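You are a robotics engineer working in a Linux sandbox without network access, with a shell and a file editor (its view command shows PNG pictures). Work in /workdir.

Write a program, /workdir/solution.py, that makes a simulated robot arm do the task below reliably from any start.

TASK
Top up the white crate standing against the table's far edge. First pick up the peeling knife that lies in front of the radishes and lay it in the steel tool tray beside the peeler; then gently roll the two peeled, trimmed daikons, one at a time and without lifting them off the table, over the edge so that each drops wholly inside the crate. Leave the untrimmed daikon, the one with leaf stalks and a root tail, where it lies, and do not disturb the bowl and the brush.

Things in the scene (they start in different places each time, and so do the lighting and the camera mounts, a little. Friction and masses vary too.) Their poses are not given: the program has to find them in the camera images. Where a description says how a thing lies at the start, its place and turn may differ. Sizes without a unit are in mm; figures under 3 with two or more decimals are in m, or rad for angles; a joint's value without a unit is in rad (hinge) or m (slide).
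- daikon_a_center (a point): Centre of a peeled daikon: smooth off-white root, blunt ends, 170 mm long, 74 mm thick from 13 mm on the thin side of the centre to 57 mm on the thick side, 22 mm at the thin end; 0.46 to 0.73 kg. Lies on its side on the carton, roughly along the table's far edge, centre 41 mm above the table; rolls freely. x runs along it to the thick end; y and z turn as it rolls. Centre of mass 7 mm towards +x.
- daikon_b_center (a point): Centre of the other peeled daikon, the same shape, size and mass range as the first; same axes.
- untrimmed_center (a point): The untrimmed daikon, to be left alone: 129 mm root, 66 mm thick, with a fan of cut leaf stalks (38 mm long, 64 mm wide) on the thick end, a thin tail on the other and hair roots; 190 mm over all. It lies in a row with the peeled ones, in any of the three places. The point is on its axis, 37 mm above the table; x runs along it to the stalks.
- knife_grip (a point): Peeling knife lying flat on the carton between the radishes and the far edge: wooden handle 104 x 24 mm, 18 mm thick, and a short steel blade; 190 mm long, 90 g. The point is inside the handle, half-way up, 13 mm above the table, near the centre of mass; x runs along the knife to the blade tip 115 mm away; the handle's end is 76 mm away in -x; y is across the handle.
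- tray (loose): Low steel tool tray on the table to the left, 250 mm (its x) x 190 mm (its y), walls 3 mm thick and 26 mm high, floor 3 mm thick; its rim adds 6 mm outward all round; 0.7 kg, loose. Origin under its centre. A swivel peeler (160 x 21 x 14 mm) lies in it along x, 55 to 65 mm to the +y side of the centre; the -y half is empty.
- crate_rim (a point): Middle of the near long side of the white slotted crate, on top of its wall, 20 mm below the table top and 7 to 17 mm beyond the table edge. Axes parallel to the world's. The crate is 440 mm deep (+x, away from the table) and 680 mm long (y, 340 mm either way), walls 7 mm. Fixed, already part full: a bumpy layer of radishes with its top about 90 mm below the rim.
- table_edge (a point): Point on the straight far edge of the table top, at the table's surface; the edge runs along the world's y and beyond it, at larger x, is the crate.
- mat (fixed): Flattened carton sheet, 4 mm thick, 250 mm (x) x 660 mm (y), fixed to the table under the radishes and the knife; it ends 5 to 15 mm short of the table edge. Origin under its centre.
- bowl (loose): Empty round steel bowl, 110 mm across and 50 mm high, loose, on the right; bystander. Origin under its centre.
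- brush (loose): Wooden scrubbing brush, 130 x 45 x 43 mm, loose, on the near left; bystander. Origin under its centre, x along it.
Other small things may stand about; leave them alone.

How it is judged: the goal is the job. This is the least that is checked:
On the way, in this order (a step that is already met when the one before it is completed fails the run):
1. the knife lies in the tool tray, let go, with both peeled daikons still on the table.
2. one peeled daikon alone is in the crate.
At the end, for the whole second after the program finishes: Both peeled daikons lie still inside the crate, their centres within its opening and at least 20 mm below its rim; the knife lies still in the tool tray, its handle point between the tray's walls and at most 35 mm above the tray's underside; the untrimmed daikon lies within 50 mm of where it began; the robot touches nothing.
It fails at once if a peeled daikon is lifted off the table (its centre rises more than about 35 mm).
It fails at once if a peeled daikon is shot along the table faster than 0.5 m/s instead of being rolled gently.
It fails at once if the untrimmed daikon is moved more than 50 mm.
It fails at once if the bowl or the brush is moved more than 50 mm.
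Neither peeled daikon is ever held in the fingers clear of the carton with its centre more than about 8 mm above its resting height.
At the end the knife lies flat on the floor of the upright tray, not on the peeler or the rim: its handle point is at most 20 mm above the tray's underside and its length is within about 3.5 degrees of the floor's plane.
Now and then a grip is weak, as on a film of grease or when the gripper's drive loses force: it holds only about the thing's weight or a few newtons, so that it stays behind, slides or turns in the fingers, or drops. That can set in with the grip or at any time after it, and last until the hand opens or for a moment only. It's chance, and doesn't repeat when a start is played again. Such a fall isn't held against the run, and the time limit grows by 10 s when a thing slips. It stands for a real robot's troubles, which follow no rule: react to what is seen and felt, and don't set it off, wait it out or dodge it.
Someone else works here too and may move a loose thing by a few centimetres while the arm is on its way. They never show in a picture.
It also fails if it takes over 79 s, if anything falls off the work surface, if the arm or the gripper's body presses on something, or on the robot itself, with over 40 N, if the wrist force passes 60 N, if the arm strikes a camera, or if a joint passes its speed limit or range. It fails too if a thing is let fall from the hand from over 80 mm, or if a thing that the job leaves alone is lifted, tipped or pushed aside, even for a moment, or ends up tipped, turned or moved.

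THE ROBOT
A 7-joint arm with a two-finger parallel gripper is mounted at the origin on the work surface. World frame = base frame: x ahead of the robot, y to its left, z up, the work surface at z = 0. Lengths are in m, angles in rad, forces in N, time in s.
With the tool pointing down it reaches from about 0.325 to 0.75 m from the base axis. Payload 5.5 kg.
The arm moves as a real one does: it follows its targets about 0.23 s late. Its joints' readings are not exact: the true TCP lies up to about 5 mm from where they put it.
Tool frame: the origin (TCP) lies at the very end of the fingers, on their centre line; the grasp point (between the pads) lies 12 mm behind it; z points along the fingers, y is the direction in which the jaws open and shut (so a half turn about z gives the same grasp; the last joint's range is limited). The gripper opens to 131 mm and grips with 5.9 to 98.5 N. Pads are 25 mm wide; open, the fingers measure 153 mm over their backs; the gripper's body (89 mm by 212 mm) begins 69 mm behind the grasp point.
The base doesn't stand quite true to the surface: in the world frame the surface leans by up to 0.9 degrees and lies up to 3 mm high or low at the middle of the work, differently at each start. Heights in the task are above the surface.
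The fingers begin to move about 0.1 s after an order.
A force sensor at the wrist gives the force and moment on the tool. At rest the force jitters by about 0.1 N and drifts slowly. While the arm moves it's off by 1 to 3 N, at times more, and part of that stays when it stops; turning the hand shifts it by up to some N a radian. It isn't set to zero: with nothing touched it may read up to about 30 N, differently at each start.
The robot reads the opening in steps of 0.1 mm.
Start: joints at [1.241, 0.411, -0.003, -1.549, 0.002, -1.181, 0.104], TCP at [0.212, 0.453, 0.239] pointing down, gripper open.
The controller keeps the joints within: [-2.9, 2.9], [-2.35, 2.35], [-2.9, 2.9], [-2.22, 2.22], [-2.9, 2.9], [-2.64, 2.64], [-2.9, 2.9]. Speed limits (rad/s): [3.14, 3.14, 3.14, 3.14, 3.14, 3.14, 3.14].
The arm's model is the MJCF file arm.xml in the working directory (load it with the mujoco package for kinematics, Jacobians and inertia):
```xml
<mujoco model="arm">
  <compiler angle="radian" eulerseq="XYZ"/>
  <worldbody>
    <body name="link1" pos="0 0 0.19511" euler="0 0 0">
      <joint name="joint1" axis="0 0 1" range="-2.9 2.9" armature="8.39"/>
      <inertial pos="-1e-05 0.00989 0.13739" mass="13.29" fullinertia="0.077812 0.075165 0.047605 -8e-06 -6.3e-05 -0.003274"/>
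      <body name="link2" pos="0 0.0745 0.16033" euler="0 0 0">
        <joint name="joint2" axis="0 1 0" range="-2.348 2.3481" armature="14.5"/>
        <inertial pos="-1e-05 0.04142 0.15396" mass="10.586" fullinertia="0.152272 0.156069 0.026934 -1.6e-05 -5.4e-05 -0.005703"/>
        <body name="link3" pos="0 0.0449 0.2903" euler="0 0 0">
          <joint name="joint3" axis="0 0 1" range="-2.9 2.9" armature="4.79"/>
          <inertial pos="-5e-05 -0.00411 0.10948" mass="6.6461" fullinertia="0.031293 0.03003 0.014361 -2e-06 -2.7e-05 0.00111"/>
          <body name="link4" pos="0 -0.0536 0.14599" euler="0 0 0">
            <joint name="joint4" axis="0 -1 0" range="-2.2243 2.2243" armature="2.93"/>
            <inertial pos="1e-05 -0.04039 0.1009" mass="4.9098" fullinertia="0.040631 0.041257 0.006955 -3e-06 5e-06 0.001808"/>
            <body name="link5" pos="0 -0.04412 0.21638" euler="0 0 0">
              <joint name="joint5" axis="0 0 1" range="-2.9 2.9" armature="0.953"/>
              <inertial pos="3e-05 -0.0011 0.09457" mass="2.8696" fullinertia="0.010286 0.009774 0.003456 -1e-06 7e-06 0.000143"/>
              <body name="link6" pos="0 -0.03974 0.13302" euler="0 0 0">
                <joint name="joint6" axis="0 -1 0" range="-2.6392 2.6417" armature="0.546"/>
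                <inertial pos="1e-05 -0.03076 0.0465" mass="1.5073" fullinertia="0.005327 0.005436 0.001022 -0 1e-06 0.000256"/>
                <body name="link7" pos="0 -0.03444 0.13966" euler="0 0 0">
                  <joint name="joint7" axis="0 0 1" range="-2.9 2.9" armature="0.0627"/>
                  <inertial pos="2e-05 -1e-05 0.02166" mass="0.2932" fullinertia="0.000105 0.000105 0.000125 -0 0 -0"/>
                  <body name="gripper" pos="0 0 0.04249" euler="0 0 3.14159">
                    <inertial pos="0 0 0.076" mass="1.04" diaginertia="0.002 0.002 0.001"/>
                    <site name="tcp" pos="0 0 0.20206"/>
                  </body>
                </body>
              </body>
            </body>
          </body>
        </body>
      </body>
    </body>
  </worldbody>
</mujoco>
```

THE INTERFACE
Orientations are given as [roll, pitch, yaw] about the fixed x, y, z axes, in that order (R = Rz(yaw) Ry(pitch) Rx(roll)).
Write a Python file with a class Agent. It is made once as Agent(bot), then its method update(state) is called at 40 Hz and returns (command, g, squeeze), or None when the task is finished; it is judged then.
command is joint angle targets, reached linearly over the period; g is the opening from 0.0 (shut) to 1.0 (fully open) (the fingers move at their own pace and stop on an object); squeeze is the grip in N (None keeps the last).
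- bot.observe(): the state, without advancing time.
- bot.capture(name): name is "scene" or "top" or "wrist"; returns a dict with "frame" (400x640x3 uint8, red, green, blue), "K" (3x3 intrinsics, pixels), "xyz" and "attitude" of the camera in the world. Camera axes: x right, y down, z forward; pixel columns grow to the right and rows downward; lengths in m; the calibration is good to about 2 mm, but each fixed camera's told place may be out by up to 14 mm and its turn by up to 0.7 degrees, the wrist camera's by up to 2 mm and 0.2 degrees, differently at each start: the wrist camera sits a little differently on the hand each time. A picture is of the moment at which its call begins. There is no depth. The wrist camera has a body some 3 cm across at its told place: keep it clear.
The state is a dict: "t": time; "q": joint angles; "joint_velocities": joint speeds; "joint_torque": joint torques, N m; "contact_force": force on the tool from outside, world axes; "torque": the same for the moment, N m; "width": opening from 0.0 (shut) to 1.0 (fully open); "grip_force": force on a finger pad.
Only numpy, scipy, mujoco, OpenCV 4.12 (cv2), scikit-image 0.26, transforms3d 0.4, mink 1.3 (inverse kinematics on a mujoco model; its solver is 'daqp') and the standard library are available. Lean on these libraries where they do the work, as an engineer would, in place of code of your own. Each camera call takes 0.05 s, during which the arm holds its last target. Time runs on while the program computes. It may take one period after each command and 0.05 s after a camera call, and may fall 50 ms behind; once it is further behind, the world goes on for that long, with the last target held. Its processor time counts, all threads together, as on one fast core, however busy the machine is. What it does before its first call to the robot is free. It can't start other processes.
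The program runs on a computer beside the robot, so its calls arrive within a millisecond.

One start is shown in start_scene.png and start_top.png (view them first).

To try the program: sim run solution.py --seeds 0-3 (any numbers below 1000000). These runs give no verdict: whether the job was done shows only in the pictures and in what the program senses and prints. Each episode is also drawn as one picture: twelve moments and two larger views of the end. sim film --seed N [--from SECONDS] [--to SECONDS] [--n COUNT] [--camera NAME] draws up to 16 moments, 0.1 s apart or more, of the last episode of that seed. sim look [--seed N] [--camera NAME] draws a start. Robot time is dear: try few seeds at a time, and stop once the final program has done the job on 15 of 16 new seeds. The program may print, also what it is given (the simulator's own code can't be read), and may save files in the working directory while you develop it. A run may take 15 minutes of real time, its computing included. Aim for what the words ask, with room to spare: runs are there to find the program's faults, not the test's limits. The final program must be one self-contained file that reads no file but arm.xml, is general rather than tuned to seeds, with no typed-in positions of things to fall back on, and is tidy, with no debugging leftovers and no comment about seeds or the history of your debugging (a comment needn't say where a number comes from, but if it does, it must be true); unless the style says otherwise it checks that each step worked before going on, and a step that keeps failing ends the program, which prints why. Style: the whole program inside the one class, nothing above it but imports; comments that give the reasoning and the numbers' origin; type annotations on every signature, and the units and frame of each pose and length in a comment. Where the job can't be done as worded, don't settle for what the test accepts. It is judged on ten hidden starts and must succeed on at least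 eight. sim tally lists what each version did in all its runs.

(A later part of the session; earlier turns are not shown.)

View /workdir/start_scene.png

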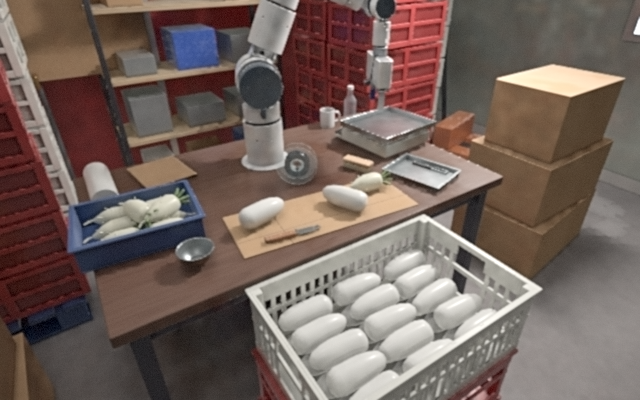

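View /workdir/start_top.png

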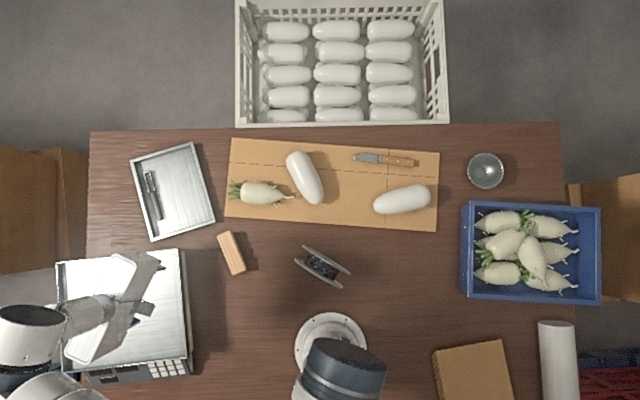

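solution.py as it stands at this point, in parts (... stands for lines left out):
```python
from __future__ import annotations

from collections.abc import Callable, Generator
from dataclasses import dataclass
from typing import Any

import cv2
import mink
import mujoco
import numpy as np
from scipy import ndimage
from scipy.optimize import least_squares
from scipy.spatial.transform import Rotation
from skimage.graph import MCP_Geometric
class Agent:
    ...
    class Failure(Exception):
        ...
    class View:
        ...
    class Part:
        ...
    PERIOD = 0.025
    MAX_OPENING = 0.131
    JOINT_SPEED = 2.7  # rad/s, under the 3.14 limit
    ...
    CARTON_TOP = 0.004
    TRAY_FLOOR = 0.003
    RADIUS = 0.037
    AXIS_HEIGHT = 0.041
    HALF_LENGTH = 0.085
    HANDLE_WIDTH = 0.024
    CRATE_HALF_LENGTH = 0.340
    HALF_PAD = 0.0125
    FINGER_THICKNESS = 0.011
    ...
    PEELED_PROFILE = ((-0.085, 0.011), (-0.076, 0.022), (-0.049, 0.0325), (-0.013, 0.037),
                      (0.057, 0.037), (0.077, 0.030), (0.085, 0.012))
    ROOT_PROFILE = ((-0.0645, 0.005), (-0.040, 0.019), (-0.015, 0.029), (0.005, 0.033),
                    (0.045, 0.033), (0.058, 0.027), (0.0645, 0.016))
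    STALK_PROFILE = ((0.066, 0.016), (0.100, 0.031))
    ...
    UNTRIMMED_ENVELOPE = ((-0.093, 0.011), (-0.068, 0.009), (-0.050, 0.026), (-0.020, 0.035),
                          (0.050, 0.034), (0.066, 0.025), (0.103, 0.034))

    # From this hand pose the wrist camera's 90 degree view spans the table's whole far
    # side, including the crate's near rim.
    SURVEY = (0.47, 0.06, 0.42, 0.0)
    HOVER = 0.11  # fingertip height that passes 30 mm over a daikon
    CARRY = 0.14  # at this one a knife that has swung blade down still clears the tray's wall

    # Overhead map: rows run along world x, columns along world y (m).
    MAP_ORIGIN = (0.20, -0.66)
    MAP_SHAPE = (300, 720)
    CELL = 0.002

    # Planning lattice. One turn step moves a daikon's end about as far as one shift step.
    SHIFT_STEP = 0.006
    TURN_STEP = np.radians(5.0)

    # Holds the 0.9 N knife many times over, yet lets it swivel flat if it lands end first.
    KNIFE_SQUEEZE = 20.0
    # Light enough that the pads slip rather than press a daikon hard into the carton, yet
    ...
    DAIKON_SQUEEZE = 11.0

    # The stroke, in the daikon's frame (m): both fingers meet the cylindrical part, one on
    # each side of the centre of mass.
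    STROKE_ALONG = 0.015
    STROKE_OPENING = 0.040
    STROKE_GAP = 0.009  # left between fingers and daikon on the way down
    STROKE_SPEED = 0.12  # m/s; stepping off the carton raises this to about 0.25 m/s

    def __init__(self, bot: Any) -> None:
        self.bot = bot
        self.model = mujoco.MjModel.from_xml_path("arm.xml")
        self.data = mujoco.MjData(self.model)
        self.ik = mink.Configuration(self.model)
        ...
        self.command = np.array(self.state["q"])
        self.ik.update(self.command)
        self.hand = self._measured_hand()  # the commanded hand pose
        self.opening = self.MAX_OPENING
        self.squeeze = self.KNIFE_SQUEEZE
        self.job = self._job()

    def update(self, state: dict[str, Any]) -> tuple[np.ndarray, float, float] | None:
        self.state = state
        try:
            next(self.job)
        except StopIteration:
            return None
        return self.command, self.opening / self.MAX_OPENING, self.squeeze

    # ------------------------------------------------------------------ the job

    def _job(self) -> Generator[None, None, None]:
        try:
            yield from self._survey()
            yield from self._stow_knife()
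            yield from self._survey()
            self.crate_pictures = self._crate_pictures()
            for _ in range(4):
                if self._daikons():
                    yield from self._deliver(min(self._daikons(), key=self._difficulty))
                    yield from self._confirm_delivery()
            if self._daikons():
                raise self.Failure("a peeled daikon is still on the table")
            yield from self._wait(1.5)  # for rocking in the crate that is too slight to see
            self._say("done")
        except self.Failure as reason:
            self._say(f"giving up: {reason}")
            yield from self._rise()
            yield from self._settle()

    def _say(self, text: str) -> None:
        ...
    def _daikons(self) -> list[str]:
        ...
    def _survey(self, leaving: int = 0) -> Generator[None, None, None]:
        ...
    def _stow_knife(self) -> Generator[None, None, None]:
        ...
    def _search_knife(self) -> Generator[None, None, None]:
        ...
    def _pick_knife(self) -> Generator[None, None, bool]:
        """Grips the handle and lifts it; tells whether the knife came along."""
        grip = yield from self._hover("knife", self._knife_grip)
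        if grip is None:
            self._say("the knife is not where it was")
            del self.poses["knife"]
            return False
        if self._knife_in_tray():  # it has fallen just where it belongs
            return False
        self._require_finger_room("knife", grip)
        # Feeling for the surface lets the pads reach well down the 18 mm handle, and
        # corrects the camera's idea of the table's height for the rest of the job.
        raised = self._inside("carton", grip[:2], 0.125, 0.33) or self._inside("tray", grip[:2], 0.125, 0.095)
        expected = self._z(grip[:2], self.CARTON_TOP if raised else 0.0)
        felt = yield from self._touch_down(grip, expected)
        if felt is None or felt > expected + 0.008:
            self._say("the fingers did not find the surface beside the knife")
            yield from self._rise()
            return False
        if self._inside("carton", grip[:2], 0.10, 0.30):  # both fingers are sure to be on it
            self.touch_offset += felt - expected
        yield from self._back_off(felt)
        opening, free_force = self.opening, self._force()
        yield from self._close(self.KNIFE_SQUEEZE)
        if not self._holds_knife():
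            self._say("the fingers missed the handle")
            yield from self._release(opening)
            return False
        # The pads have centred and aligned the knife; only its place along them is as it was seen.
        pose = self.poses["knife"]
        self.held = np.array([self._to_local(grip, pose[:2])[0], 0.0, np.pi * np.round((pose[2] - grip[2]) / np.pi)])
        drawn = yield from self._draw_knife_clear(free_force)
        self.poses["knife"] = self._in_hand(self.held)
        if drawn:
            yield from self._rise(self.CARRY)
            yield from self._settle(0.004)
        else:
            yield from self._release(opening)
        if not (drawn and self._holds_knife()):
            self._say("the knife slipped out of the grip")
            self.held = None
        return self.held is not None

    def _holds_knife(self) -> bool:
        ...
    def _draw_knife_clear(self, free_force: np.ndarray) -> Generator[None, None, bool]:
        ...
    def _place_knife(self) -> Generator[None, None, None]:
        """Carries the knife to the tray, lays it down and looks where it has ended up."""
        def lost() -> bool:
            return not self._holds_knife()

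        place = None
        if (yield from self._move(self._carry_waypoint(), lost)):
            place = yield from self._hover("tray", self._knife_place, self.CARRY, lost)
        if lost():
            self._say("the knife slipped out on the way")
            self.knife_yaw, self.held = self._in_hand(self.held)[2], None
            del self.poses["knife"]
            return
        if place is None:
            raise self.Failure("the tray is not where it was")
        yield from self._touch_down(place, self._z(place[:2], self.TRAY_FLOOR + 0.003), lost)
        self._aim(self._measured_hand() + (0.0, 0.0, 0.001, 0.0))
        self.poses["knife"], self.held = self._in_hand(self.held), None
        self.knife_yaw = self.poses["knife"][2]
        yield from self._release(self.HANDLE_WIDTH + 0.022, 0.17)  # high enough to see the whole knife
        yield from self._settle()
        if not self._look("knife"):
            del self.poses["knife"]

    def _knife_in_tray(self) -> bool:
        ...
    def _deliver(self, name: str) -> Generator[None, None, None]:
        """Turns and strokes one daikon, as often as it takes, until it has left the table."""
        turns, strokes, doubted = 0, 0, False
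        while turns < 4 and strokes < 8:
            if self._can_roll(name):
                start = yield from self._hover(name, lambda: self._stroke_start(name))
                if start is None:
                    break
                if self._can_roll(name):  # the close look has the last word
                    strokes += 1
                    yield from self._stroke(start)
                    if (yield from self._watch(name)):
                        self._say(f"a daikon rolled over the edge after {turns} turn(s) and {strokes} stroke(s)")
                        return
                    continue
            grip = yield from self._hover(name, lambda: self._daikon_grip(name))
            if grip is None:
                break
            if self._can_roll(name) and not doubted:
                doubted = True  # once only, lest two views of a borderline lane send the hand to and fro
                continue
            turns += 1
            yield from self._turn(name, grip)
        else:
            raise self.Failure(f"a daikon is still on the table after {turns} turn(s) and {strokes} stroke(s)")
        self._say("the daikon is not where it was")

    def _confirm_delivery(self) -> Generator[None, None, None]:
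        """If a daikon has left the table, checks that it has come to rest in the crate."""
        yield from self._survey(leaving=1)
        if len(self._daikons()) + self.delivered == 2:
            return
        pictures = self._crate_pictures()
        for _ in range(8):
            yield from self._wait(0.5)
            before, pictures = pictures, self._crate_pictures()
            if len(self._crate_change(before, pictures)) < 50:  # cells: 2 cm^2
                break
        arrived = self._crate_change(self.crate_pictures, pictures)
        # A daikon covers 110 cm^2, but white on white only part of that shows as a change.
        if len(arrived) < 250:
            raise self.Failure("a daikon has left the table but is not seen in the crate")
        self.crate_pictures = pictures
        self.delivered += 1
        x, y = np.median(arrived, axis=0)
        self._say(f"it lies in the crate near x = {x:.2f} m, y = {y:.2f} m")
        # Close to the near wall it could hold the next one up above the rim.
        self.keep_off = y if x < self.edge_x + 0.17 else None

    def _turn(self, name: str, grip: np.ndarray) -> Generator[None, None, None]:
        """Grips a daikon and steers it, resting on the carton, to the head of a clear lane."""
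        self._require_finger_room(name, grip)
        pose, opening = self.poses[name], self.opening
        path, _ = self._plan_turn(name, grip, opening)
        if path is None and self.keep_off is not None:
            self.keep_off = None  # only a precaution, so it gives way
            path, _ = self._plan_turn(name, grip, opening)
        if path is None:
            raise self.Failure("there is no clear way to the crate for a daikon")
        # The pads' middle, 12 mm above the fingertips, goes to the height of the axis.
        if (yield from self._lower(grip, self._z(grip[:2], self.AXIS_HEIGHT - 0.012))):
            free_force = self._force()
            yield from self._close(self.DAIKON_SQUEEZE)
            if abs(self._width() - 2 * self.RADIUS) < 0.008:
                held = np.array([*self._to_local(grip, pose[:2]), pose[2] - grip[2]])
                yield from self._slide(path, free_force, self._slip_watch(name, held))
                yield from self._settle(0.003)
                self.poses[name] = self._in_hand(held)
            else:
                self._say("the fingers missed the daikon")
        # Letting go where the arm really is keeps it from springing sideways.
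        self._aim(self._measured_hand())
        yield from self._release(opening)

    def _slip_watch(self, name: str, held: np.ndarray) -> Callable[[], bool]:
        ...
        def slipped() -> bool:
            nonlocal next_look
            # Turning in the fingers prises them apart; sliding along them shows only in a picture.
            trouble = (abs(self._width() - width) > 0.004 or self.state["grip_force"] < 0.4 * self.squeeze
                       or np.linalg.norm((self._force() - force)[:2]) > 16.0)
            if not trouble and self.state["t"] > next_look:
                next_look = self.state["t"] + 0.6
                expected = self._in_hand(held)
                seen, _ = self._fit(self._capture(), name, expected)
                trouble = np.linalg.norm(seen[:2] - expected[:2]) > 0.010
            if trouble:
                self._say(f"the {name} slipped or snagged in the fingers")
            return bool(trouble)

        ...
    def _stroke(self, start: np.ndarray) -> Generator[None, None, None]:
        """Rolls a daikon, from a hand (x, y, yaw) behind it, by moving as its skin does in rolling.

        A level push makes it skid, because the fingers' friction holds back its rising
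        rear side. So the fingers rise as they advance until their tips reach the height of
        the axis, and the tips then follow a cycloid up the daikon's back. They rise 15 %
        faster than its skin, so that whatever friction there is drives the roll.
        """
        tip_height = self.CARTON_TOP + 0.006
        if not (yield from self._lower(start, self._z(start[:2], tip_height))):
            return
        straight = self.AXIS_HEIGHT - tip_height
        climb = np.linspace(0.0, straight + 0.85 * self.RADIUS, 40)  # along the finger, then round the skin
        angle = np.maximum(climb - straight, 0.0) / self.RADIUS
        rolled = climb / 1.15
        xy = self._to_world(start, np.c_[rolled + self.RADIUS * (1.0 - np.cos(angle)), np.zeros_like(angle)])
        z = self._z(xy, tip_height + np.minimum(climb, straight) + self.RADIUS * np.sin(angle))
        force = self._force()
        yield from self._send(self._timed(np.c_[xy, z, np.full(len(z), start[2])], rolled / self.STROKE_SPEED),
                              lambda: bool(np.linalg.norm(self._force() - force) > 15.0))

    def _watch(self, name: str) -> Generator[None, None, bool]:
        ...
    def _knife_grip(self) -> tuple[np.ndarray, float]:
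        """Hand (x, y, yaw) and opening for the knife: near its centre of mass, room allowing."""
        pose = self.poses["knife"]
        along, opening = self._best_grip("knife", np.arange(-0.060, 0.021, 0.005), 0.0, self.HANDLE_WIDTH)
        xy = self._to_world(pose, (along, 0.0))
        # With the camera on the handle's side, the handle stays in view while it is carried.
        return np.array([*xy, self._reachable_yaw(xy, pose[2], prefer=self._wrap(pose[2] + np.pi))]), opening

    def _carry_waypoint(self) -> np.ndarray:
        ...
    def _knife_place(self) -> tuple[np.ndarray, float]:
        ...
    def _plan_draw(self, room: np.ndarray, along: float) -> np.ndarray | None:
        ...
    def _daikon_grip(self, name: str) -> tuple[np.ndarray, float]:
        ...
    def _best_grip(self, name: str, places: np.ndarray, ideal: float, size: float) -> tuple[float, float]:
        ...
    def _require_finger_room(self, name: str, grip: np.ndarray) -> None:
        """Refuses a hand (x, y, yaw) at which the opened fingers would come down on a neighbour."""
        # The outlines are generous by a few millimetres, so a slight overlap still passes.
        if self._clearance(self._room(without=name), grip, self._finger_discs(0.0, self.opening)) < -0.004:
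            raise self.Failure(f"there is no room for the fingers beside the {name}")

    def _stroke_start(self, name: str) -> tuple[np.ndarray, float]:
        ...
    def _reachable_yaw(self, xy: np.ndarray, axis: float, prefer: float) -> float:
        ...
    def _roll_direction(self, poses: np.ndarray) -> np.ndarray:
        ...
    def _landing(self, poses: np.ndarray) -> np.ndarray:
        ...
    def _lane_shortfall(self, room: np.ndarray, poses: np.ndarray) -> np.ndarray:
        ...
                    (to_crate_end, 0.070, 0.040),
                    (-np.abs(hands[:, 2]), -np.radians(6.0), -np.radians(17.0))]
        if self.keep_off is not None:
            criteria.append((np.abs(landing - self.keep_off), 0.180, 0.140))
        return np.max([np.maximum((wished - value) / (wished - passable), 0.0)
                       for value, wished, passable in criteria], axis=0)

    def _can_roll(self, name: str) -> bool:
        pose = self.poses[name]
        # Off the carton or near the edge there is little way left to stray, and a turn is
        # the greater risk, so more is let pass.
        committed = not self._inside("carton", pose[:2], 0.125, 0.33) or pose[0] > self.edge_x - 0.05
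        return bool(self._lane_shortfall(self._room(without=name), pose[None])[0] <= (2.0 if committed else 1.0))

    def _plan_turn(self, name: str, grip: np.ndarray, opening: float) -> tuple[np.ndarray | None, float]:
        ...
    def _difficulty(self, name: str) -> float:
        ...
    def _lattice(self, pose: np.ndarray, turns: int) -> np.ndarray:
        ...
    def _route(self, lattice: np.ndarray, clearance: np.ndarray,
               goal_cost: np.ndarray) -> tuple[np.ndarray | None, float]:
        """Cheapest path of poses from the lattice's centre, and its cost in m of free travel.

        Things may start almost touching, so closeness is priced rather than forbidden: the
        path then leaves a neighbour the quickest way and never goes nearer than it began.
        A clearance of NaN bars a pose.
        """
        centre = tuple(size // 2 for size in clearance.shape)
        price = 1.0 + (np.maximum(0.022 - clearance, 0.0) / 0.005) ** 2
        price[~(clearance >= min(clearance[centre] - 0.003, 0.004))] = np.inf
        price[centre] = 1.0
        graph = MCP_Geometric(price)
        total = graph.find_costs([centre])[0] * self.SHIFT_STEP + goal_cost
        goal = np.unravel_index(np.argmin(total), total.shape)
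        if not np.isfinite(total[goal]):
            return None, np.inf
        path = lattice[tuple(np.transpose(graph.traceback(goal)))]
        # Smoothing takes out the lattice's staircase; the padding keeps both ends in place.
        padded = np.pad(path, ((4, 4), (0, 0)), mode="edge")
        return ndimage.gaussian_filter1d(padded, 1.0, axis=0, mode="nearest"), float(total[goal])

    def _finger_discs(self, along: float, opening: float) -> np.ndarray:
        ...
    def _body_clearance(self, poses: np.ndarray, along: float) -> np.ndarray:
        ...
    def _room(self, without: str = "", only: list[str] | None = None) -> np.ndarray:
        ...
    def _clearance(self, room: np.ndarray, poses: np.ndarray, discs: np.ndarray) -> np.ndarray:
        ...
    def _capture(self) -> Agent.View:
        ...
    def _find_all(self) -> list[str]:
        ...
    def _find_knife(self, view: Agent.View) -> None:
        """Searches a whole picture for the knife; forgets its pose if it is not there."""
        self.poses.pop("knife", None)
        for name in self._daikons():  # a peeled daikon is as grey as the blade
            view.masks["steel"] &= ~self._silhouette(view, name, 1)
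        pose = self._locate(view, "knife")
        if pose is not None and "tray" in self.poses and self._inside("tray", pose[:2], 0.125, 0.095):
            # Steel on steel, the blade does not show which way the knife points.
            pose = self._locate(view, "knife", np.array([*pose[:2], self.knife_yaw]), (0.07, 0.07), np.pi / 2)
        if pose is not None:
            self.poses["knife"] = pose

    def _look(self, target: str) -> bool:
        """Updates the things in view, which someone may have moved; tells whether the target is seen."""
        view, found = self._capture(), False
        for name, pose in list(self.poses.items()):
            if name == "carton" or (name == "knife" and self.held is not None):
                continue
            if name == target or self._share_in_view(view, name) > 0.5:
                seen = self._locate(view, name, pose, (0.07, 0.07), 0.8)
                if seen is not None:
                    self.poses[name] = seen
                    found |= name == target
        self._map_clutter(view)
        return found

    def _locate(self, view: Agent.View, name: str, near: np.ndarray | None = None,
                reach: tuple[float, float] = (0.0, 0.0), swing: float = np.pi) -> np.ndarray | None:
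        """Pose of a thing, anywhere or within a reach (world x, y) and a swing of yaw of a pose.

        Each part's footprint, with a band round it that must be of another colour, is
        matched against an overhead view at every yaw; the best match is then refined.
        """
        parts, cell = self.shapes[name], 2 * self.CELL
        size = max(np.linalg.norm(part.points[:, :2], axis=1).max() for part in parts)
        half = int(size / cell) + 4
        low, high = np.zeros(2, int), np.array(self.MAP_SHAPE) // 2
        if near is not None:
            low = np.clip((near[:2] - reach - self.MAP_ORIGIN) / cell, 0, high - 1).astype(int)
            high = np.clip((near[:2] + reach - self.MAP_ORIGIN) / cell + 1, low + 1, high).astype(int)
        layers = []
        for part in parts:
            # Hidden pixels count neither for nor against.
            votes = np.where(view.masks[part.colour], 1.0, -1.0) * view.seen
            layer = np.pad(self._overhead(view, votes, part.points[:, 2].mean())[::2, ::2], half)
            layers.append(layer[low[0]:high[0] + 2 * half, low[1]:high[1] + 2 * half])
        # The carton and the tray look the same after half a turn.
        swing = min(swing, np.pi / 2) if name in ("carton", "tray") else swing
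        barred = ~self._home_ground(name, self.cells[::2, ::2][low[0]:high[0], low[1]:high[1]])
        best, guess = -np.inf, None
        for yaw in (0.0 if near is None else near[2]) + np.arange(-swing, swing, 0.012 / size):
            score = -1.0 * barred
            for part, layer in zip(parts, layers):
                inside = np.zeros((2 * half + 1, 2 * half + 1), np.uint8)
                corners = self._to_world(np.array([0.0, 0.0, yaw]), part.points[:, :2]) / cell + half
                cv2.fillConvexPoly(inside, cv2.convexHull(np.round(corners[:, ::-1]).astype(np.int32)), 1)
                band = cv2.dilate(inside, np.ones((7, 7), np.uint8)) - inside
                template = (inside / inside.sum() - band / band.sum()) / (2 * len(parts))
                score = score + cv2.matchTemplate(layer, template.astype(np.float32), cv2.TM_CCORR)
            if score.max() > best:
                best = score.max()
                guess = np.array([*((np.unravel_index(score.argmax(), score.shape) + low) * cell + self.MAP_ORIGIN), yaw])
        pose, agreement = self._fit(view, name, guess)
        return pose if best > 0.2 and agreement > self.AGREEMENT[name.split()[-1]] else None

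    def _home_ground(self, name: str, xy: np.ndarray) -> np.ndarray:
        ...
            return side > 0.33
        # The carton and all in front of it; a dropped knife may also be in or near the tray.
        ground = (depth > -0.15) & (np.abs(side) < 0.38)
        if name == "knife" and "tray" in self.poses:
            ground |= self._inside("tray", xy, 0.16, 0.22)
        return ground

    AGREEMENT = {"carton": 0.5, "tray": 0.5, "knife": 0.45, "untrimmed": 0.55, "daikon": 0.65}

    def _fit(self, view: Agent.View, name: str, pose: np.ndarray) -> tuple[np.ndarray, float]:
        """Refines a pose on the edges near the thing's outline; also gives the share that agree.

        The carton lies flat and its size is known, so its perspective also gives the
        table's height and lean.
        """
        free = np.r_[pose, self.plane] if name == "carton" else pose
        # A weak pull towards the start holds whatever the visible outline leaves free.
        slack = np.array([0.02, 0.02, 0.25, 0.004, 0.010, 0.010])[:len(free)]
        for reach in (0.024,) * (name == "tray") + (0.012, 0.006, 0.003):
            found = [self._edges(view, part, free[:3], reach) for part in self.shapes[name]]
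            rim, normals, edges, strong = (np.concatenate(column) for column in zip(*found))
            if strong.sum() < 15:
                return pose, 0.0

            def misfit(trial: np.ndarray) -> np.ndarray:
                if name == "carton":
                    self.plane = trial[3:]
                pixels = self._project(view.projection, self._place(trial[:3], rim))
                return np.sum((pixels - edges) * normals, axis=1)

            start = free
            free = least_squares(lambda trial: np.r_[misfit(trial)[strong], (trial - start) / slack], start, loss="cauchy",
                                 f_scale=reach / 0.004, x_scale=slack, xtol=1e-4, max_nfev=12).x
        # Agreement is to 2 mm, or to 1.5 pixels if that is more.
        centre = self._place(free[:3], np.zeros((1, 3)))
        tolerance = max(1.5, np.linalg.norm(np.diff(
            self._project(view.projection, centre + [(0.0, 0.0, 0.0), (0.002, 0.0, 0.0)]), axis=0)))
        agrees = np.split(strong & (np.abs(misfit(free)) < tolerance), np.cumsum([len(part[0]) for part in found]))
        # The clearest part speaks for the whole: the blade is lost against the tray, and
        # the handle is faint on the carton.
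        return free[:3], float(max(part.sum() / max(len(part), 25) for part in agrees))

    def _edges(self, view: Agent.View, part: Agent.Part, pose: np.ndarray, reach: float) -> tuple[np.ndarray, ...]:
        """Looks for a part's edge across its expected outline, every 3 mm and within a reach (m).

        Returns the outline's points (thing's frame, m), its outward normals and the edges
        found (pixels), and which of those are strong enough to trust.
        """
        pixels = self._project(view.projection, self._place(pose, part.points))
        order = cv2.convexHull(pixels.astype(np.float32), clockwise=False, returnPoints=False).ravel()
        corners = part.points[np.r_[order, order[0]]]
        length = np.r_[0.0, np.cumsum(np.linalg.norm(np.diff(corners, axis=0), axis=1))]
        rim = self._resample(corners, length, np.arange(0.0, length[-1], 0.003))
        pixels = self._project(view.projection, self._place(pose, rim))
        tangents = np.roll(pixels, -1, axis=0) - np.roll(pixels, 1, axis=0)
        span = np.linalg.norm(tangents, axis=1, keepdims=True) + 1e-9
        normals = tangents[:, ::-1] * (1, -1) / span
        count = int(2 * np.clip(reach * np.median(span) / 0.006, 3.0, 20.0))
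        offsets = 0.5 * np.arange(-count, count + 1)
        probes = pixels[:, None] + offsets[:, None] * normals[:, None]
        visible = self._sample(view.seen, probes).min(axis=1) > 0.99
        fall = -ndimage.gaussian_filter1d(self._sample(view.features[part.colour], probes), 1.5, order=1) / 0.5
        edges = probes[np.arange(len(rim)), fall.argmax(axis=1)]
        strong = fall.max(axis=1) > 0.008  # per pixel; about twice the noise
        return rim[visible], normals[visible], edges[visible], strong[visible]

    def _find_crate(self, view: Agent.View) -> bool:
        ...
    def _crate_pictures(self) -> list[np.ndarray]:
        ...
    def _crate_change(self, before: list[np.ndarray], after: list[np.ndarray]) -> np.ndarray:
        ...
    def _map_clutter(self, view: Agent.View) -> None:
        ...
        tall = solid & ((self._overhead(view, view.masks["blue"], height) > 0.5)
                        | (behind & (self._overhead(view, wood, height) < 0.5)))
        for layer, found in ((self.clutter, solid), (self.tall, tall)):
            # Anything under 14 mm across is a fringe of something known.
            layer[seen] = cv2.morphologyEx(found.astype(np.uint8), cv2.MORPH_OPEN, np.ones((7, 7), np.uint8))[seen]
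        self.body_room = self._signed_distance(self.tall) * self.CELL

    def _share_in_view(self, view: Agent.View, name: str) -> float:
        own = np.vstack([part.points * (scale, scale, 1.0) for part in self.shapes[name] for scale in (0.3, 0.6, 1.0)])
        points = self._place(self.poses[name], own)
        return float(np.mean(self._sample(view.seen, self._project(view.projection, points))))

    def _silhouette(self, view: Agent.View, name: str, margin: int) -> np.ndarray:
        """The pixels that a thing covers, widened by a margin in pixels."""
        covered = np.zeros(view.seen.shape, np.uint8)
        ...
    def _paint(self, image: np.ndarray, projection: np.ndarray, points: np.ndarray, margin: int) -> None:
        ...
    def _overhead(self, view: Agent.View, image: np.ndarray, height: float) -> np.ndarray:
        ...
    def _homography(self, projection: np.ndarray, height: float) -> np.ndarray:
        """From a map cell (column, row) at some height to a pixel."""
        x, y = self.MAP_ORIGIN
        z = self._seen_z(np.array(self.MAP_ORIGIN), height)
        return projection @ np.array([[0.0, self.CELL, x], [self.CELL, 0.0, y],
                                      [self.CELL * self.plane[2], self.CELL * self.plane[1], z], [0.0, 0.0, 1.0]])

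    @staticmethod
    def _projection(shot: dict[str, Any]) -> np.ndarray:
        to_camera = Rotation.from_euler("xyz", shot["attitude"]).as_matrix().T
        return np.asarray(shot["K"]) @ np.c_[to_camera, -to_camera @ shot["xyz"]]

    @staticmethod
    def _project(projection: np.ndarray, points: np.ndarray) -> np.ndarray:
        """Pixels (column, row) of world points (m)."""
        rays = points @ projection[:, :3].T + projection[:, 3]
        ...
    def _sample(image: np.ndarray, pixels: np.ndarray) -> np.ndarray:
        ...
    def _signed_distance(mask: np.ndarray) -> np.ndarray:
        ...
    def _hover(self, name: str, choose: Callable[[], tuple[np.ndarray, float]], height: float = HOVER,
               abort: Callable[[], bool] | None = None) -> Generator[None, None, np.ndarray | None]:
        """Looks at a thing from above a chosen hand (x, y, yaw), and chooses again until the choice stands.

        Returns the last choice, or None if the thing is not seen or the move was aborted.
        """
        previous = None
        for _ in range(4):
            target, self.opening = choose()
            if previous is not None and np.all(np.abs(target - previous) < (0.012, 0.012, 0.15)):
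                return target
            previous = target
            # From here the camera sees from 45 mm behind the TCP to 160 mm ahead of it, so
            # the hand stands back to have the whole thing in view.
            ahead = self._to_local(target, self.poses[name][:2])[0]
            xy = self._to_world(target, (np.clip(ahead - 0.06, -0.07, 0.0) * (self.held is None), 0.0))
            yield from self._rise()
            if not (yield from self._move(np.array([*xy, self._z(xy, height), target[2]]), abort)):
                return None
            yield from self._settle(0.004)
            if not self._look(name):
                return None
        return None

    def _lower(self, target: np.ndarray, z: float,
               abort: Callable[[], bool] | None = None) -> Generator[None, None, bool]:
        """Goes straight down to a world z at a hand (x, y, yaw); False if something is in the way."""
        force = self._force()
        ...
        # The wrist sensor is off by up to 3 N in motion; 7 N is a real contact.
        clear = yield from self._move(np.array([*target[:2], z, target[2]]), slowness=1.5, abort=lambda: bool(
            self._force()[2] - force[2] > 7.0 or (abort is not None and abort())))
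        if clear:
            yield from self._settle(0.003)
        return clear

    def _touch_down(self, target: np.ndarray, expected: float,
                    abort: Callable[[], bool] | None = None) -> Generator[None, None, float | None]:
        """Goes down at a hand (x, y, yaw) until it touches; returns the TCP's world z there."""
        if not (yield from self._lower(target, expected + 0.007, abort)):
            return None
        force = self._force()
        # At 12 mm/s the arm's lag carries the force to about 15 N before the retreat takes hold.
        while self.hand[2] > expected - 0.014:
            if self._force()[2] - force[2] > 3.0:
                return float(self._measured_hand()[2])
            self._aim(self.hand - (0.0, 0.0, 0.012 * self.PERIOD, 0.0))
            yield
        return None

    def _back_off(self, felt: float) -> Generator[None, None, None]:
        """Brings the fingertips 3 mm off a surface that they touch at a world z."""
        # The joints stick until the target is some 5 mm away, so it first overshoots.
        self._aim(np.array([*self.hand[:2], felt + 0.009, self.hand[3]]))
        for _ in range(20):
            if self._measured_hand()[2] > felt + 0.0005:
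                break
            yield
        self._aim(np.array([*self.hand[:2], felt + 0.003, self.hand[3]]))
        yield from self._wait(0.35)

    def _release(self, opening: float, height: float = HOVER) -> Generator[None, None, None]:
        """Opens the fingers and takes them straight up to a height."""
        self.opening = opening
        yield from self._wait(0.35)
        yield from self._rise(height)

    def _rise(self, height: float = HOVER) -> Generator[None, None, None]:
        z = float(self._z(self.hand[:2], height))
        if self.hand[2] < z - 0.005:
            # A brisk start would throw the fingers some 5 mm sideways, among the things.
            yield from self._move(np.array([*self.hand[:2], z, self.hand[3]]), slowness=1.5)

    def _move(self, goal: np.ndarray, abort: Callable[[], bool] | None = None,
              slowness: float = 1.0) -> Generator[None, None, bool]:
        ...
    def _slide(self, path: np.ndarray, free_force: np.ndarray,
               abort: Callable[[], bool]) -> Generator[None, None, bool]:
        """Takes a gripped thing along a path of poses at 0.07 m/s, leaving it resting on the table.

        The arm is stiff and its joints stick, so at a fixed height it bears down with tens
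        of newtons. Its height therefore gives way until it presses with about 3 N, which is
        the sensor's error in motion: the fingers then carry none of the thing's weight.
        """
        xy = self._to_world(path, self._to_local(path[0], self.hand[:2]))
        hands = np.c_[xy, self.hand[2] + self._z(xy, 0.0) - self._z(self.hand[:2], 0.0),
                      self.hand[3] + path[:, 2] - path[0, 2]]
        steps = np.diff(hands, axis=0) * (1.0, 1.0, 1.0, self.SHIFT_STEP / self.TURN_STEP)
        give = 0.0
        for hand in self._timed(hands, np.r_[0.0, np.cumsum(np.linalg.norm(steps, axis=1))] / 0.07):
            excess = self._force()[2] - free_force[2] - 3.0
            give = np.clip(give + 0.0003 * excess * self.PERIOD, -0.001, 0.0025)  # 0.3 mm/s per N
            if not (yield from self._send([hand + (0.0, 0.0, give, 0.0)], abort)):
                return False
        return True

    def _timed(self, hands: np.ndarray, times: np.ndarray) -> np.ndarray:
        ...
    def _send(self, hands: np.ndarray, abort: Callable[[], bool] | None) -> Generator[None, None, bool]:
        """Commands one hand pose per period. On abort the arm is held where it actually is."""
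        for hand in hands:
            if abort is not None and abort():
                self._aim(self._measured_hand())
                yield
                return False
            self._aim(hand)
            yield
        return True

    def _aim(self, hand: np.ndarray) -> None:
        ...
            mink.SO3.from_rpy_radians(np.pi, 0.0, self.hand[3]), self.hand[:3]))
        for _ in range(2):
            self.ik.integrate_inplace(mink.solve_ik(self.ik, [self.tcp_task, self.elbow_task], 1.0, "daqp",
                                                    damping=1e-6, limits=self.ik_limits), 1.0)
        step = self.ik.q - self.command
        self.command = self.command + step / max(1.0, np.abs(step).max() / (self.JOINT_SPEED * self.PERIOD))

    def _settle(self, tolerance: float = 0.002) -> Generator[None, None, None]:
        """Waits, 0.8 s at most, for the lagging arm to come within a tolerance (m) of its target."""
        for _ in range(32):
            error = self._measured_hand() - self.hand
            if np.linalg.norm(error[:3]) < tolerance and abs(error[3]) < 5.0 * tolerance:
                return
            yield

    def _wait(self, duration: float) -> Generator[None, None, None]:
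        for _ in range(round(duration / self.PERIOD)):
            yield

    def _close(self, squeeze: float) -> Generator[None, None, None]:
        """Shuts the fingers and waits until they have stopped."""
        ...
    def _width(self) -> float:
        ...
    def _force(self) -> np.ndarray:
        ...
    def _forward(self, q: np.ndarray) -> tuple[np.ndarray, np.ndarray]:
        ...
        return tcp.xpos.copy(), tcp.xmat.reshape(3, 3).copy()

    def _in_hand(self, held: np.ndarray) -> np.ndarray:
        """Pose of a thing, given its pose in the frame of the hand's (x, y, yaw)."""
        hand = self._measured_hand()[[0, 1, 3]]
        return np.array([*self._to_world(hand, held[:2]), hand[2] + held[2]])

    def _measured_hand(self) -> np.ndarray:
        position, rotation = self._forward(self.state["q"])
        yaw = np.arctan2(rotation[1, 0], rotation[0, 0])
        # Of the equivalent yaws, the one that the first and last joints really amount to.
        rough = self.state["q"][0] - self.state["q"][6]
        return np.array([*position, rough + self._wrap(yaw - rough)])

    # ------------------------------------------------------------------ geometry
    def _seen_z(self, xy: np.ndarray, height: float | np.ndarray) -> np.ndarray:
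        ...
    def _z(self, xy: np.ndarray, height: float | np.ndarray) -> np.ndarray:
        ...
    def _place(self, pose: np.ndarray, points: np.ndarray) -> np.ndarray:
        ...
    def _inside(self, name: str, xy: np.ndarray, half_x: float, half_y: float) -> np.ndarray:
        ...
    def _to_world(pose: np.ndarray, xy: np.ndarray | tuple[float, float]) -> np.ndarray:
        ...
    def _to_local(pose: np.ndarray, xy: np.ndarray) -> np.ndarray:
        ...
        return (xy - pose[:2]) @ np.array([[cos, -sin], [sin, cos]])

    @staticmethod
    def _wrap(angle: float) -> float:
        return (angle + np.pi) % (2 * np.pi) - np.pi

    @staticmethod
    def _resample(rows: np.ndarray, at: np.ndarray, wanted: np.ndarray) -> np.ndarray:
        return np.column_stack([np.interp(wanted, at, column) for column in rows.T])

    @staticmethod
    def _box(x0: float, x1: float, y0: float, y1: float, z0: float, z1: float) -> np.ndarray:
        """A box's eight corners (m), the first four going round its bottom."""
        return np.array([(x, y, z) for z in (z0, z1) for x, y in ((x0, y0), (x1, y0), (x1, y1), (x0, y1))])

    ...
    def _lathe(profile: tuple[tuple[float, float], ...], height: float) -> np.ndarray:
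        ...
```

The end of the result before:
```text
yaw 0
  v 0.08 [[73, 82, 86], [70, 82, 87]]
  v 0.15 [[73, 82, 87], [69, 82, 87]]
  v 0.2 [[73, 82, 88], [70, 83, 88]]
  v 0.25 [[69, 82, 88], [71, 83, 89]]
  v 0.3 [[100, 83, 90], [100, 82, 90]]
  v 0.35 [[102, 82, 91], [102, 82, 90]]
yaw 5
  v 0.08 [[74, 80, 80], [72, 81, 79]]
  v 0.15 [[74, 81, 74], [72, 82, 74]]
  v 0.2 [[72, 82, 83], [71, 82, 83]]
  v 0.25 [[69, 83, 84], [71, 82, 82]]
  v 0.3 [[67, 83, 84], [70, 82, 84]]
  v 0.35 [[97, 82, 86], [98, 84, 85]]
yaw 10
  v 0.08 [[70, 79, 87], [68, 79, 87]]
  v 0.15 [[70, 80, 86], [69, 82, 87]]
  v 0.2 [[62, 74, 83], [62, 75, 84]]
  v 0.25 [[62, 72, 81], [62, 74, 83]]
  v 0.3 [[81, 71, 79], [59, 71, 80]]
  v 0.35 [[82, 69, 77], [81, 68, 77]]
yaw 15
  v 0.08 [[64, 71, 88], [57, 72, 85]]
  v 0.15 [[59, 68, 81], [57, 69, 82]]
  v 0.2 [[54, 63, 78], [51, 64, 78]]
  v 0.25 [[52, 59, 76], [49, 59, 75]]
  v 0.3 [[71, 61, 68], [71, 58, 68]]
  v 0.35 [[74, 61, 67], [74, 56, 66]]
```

```bash
cd /workdir && cp solution.py dev/old/before_tidy.py && cat > dev/e1.py <<'E'
exec(open('dev/ed.py').read())
rep("from dataclasses import dataclass\n","from dataclasses import dataclass\nfrom functools import partial\n")
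# constants
rep('''    AGREEMENT = {"carton": 0.5, "tray": 0.5, "knife": 0.45, "untrimmed": 0.55, "daikon": 0.65}

''','')
rep('''    # Planning lattice.''','''    # Share of a fitted outline that must lie on edges in the picture for the thing to count
    # as seen. It is highest for the peeled daikons, which the untrimmed one half resembles.
    AGREEMENT = {"carton": 0.5, "tray": 0.5, "knife": 0.45, "untrimmed": 0.55, "daikon": 0.65}

    # Planning lattice (m, rad).''')
rep("    CARRY = 0.14  # at this one a knife that has swung blade down still clears the tray's wall",
    "    CARRY = 0.14  # the knife reaches 115 mm from its grip point, should it swing blade down")
rep("    STROKE_SPEED = 0.12  # m/s; stepping off the carton raises this to about 0.25 m/s",
"""    # m/s. The energy of the 4 mm step off the carton raises this to 0.26 m/s at most, about
    # half the speed at which a daikon counts as shot.
    STROKE_SPEED = 0.12""")
# placing the knife
rep('''        yield from self._touch_down(place, self._z(place[:2], self.TRAY_FLOOR + 0.003), lost)
        self._aim(self._measured_hand() + (0.0, 0.0, 0.001, 0.0))
''','''        # The fingertips were 3 mm above the surface when they took the knife.
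        felt = yield from self._touch_down(place, self._z(place[:2], self.TRAY_FLOOR + 0.003), lost)
        if felt is not None:
            yield from self._back_off(felt, 0.002)  # fingers that opened on the tray's floor would drag it
''')
rep("        yield from self._back_off(felt)\n","        yield from self._back_off(felt, 0.003)\n")
rep('''    def _back_off(self, felt: float) -> Generator[None, None, None]:
        """Brings the fingertips 3 mm off a surface that they touch at a world z."""''',
'''    def _back_off(self, felt: float, gap: float) -> Generator[None, None, None]:
        """Brings the hand a small gap (m) above the world z at which it has touched something."""''')
rep("felt + 0.003, self.hand[3]]))","felt + gap, self.hand[3]]))")
# hover
between('        """Looks at a thing from above a chosen hand','            # From here the camera sees','''        """Looks at a thing from above a chosen hand (x, y, yaw), until it is seen where it was expected.

        choose gives that hand pose and the opening. Returns the hand pose chosen after the
        last look, or None if the thing is not seen or the move was aborted.
        """
        target, self.opening = choose()
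        for _ in range(3):
            expected = self.poses[name]
''')
rep('''            if not self._look(name):
                return None
        return None
''','''            if not self._look(name):
                return None
            target, self.opening = choose()
            # A larger change means that it has been moved and may have been only partly in view.
            if np.all(np.abs(self.poses[name] - expected) < (0.012, 0.012, 0.15)):
                return target
        return None
''')
rep("ahead = self._to_local(target, self.poses[name][:2])[0]","ahead = self._to_local(target, expected[:2])[0]")
# lower / settle
between('        force = self._force()\n        yield from self._move(np.array([*target[:2], self.hand[2]','    def _touch_down','''        force = self._force()

        def blocked() -> bool:
            # The wrist sensor is off by up to 3 N in motion; 7 N is a real contact.
            return bool(self._force()[2] - force[2] > 7.0 or (abort is not None and abort()))

        yield from self._move(np.array([*target[:2], self.hand[2], target[2]]))
        yield from self._settle(0.008)
        if not (yield from self._move(np.array([*target[:2], z, target[2]]), blocked, slowness=1.5)):
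            return False
        return (yield from self._settle(0.003, blocked))

''')
between('    def _settle(','    def _wait(','''    def _settle(self, tolerance: float = 0.002,
                abort: Callable[[], bool] | None = None) -> Generator[None, None, bool]:
        """Waits, 0.8 s at most, for the lagging arm to come within a tolerance (m); False if aborted."""
        for _ in range(32):
            error = self._measured_hand() - self.hand
            if np.linalg.norm(error[:3]) < tolerance and abs(error[3]) < 5.0 * tolerance:
                break
            if abort is not None and abort():
                yield from self._halt()
                return False
            yield
        return True

    def _halt(self) -> Generator[None, None, None]:
        """Holds the arm where it actually is, rather than letting it catch up with its target."""
        self._aim(self._measured_hand())
        yield

''')
rep('''        """Commands one hand pose per period. On abort the arm is held where it actually is."""''','''        """Commands one hand pose per period; False if aborted."""''')
rep('''                self._aim(self._measured_hand())
                yield
                return False
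            self._aim(hand)''','''                yield from self._halt()
                return False
            self._aim(hand)''')
rep('''        # Letting go where the arm really is keeps it from springing sideways.
        self._aim(self._measured_hand())
''','''        yield from self._halt()  # or it would spring sideways on letting go
''')
# lambdas
rep("lambda: self._stroke_start(name)","partial(self._stroke_start, name)")
rep("lambda: self._daikon_grip(name)","partial(self._daikon_grip, name)")
rep('''        force = self._force()
        yield from self._send(self._timed(np.c_[xy, z, np.full(len(z), start[2])], rolled / self.STROKE_SPEED),
                              lambda: bool(np.linalg.norm(self._force() - force) > 15.0))
''','''        hands, force = np.c_[xy, z, np.full(len(z), start[2])], self._force()

        def jammed() -> bool:
            # Twice the heaviest daikon's weight: far more than rolling one can take.
            return bool(np.linalg.norm(self._force() - force) > 15.0)

        yield from self._send(self._timed(hands, rolled / self.STROKE_SPEED), jammed)
''')
rep('''            start = free
            free = least_squares(lambda trial: np.r_[misfit(trial)[strong], (trial - start) / slack], start, loss="cauchy",
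                                 f_scale=reach / 0.004, x_scale=slack, xtol=1e-4, max_nfev=12).x
''','''            def residuals(trial: np.ndarray, start: np.ndarray) -> np.ndarray:
                return np.r_[misfit(trial)[strong], (trial - start) / slack]

            free = least_squares(residuals, free, args=(free,), loss="cauchy", f_scale=reach / 0.004,
                                 x_scale=slack, xtol=1e-4, max_nfev=12).x
''')
rep('''            def misfit(trial: np.ndarray) -> np.ndarray:
''','''            def misfit(trial: np.ndarray) -> np.ndarray:
                """Distances (pixels) from the outline at a trial pose to the edges found."""
''')
rep('''                best = score.max()
                guess = np.array([*((np.unravel_index(score.argmax(), score.shape) + low) * cell + self.MAP_ORIGIN), yaw])
''','''                best, peak = score.max(), np.unravel_index(score.argmax(), score.shape) + low
                guess = np.array([*(peak * cell + self.MAP_ORIGIN), yaw])
''')
rep("reach: tuple[float, float] = (0.0, 0.0), swing: float = np.pi) -> np.ndarray | None:",
    "reach: np.ndarray | float = 0.0, swing: float = np.pi) -> np.ndarray | None:")
rep("self.knife_yaw]), (0.07, 0.07), np.pi / 2)","self.knife_yaw]), 0.07, np.pi / 2)")
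rep("seen = self._locate(view, name, pose, (0.07, 0.07), 0.8)","seen = self._locate(view, name, pose, 0.07, 0.8)  # twice a move of a few centimetres")
rep("anywhere or within a reach (world x, y) and a swing of yaw of a pose.","anywhere or within a reach (m, world x and y) and a swing (rad) of a pose.")
# comments
rep("# per pixel; about twice the noise","# per pixel; anything fainter is taken for noise")
rep("path then leaves a neighbour the quickest way and never goes nearer than it began.\n        A clearance of NaN bars a pose.",
    "path then leaves a neighbour the quickest way. Only poses that are both under 4 mm\n        clear and 3 mm nearer than the start are barred, and those with a clearance of NaN.")
rep("the sensor's error in motion: the fingers then carry none of the thing's weight.","the sensor's error in motion, so that the fingers do not take up the thing's weight.")
rep("# A daikon covers 110 cm^2, but white on white only part of that shows as a change.","# A daikon covers some 110 cm^2; 10 cm^2 will do, as white on white may show little change.")
rep("        # With the camera on the handle's side, the handle stays in view while it is carried.\n","        # The camera goes on the handle's side: the handle is the part that shows in the tray.\n")
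rep('''self._say(f"the {name} slipped or snagged in the fingers")''','''self._say(f"the {name.split()[-1]} slipped or snagged in the fingers")''')
rep('''beside the {name}")''','''beside the {name.split()[-1]}")''')
# docstrings
rep('''    def _can_roll(self, name: str) -> bool:
''','''    def _can_roll(self, name: str) -> bool:
        """Whether a daikon, as it lies, would roll clear of everything and land well inside the crate."""
''')
rep('''    def _share_in_view(self, view: Agent.View, name: str) -> float:
''','''    def _share_in_view(self, view: Agent.View, name: str) -> float:
        """The share of a thing that is neither out of the picture nor hidden."""
''')
rep('''    def _rise(self, height: float = HOVER) -> Generator[None, None, None]:
''','''    def _rise(self, height: float = HOVER) -> Generator[None, None, None]:
        """Takes the fingertips straight up to a height (m), unless they are there already."""
''')
rep('''    def _measured_hand(self) -> np.ndarray:
''','''    def _measured_hand(self) -> np.ndarray:
        """The hand pose (x, y, z, yaw; world frame) that the joints' readings give."""
''')
rep('''    def _projection(shot: dict[str, Any]) -> np.ndarray:
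''','''    def _projection(shot: dict[str, Any]) -> np.ndarray:
        """A picture's 3 x 4 matrix from world points (m) to pixels."""
''')
rep('''wanted: np.ndarray) -> np.ndarray:
''','''wanted: np.ndarray) -> np.ndarray:
        """Rows given at some stations, interpolated at others."""
''')
rep('''tuple[np.ndarray, float, float] | None:
''','''tuple[np.ndarray, float, float] | None:
        """Runs the job for one period; gives joint targets (rad), opening (0 to 1) and squeeze (N)."""
''')
rep('''    def _job(self) -> Generator[None, None, None]:
''','''    def _job(self) -> Generator[None, None, None]:
        """The whole job. A step that keeps failing ends it, with the hand raised and the reason printed."""
''')
rep('''            for _ in range(4):
                if self._daikons():''','''            for _ in range(4):  # one round for each daikon, and two to spare if one is lost from view
                if self._daikons():''')
save()
E
python dev/e1.py && awk 'length>120{print FILENAME": "FNR}' solution.py; grep -n lambda solution.py; python -c "import solution"; python -m pyflakes solution.py 2>&1 | head; grep -n "_hover" -A28 solution.py | sed -n '/def _hover/,$p' | head -40
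```

```text
1057:    def _hover(self, name: str, choose: Callable[[], tuple[np.ndarray, float]], height: float = HOVER,
1058-               abort: Callable[[], bool] | None = None) -> Generator[None, None, np.ndarray | None]:
1059-        """Looks at a thing from above a chosen hand (x, y, yaw), until it is seen where it was expected.
1060-
1061-        choose gives that hand pose and the opening. Returns the hand pose chosen after the
1062-        last look, or None if the thing is not seen or the move was aborted.
1063-        """
1064-        target, self.opening = choose()
1065-        for _ in range(3):
1066-            expected = self.poses[name]
1067-            # From here the camera sees from 45 mm behind the TCP to 160 mm ahead of it, so
1068-            # the hand stands back to have the whole thing in view.
1069-            ahead = self._to_local(target, expected[:2])[0]
1070-            xy = self._to_world(target, (np.clip(ahead - 0.06, -0.07, 0.0) * (self.held is None), 0.0))
1071-            yield from self._rise()
1072-            if not (yield from self._move(np.array([*xy, self._z(xy, height), target[2]]), abort)):
1073-                return None
1074-            yield from self._settle(0.004)
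1075-            if not self._look(name):
1076-                return None
1077-            target, self.opening = choose()
1078-            # A larger change means that it has been moved and may have been only partly in view.
1079-            if np.all(np.abs(self.poses[name] - expected) < (0.012, 0.012, 0.15)):
1080-                return target
1081-        return None
1082-
1083-    def _lower(self, target: np.ndarray, z: float,
1084-               abort: Callable[[], bool] | None = None) -> Generator[None, None, bool]:
1085-        """Goes straight down to a world z at a hand (x, y, yaw); False if something is in the way."""
```

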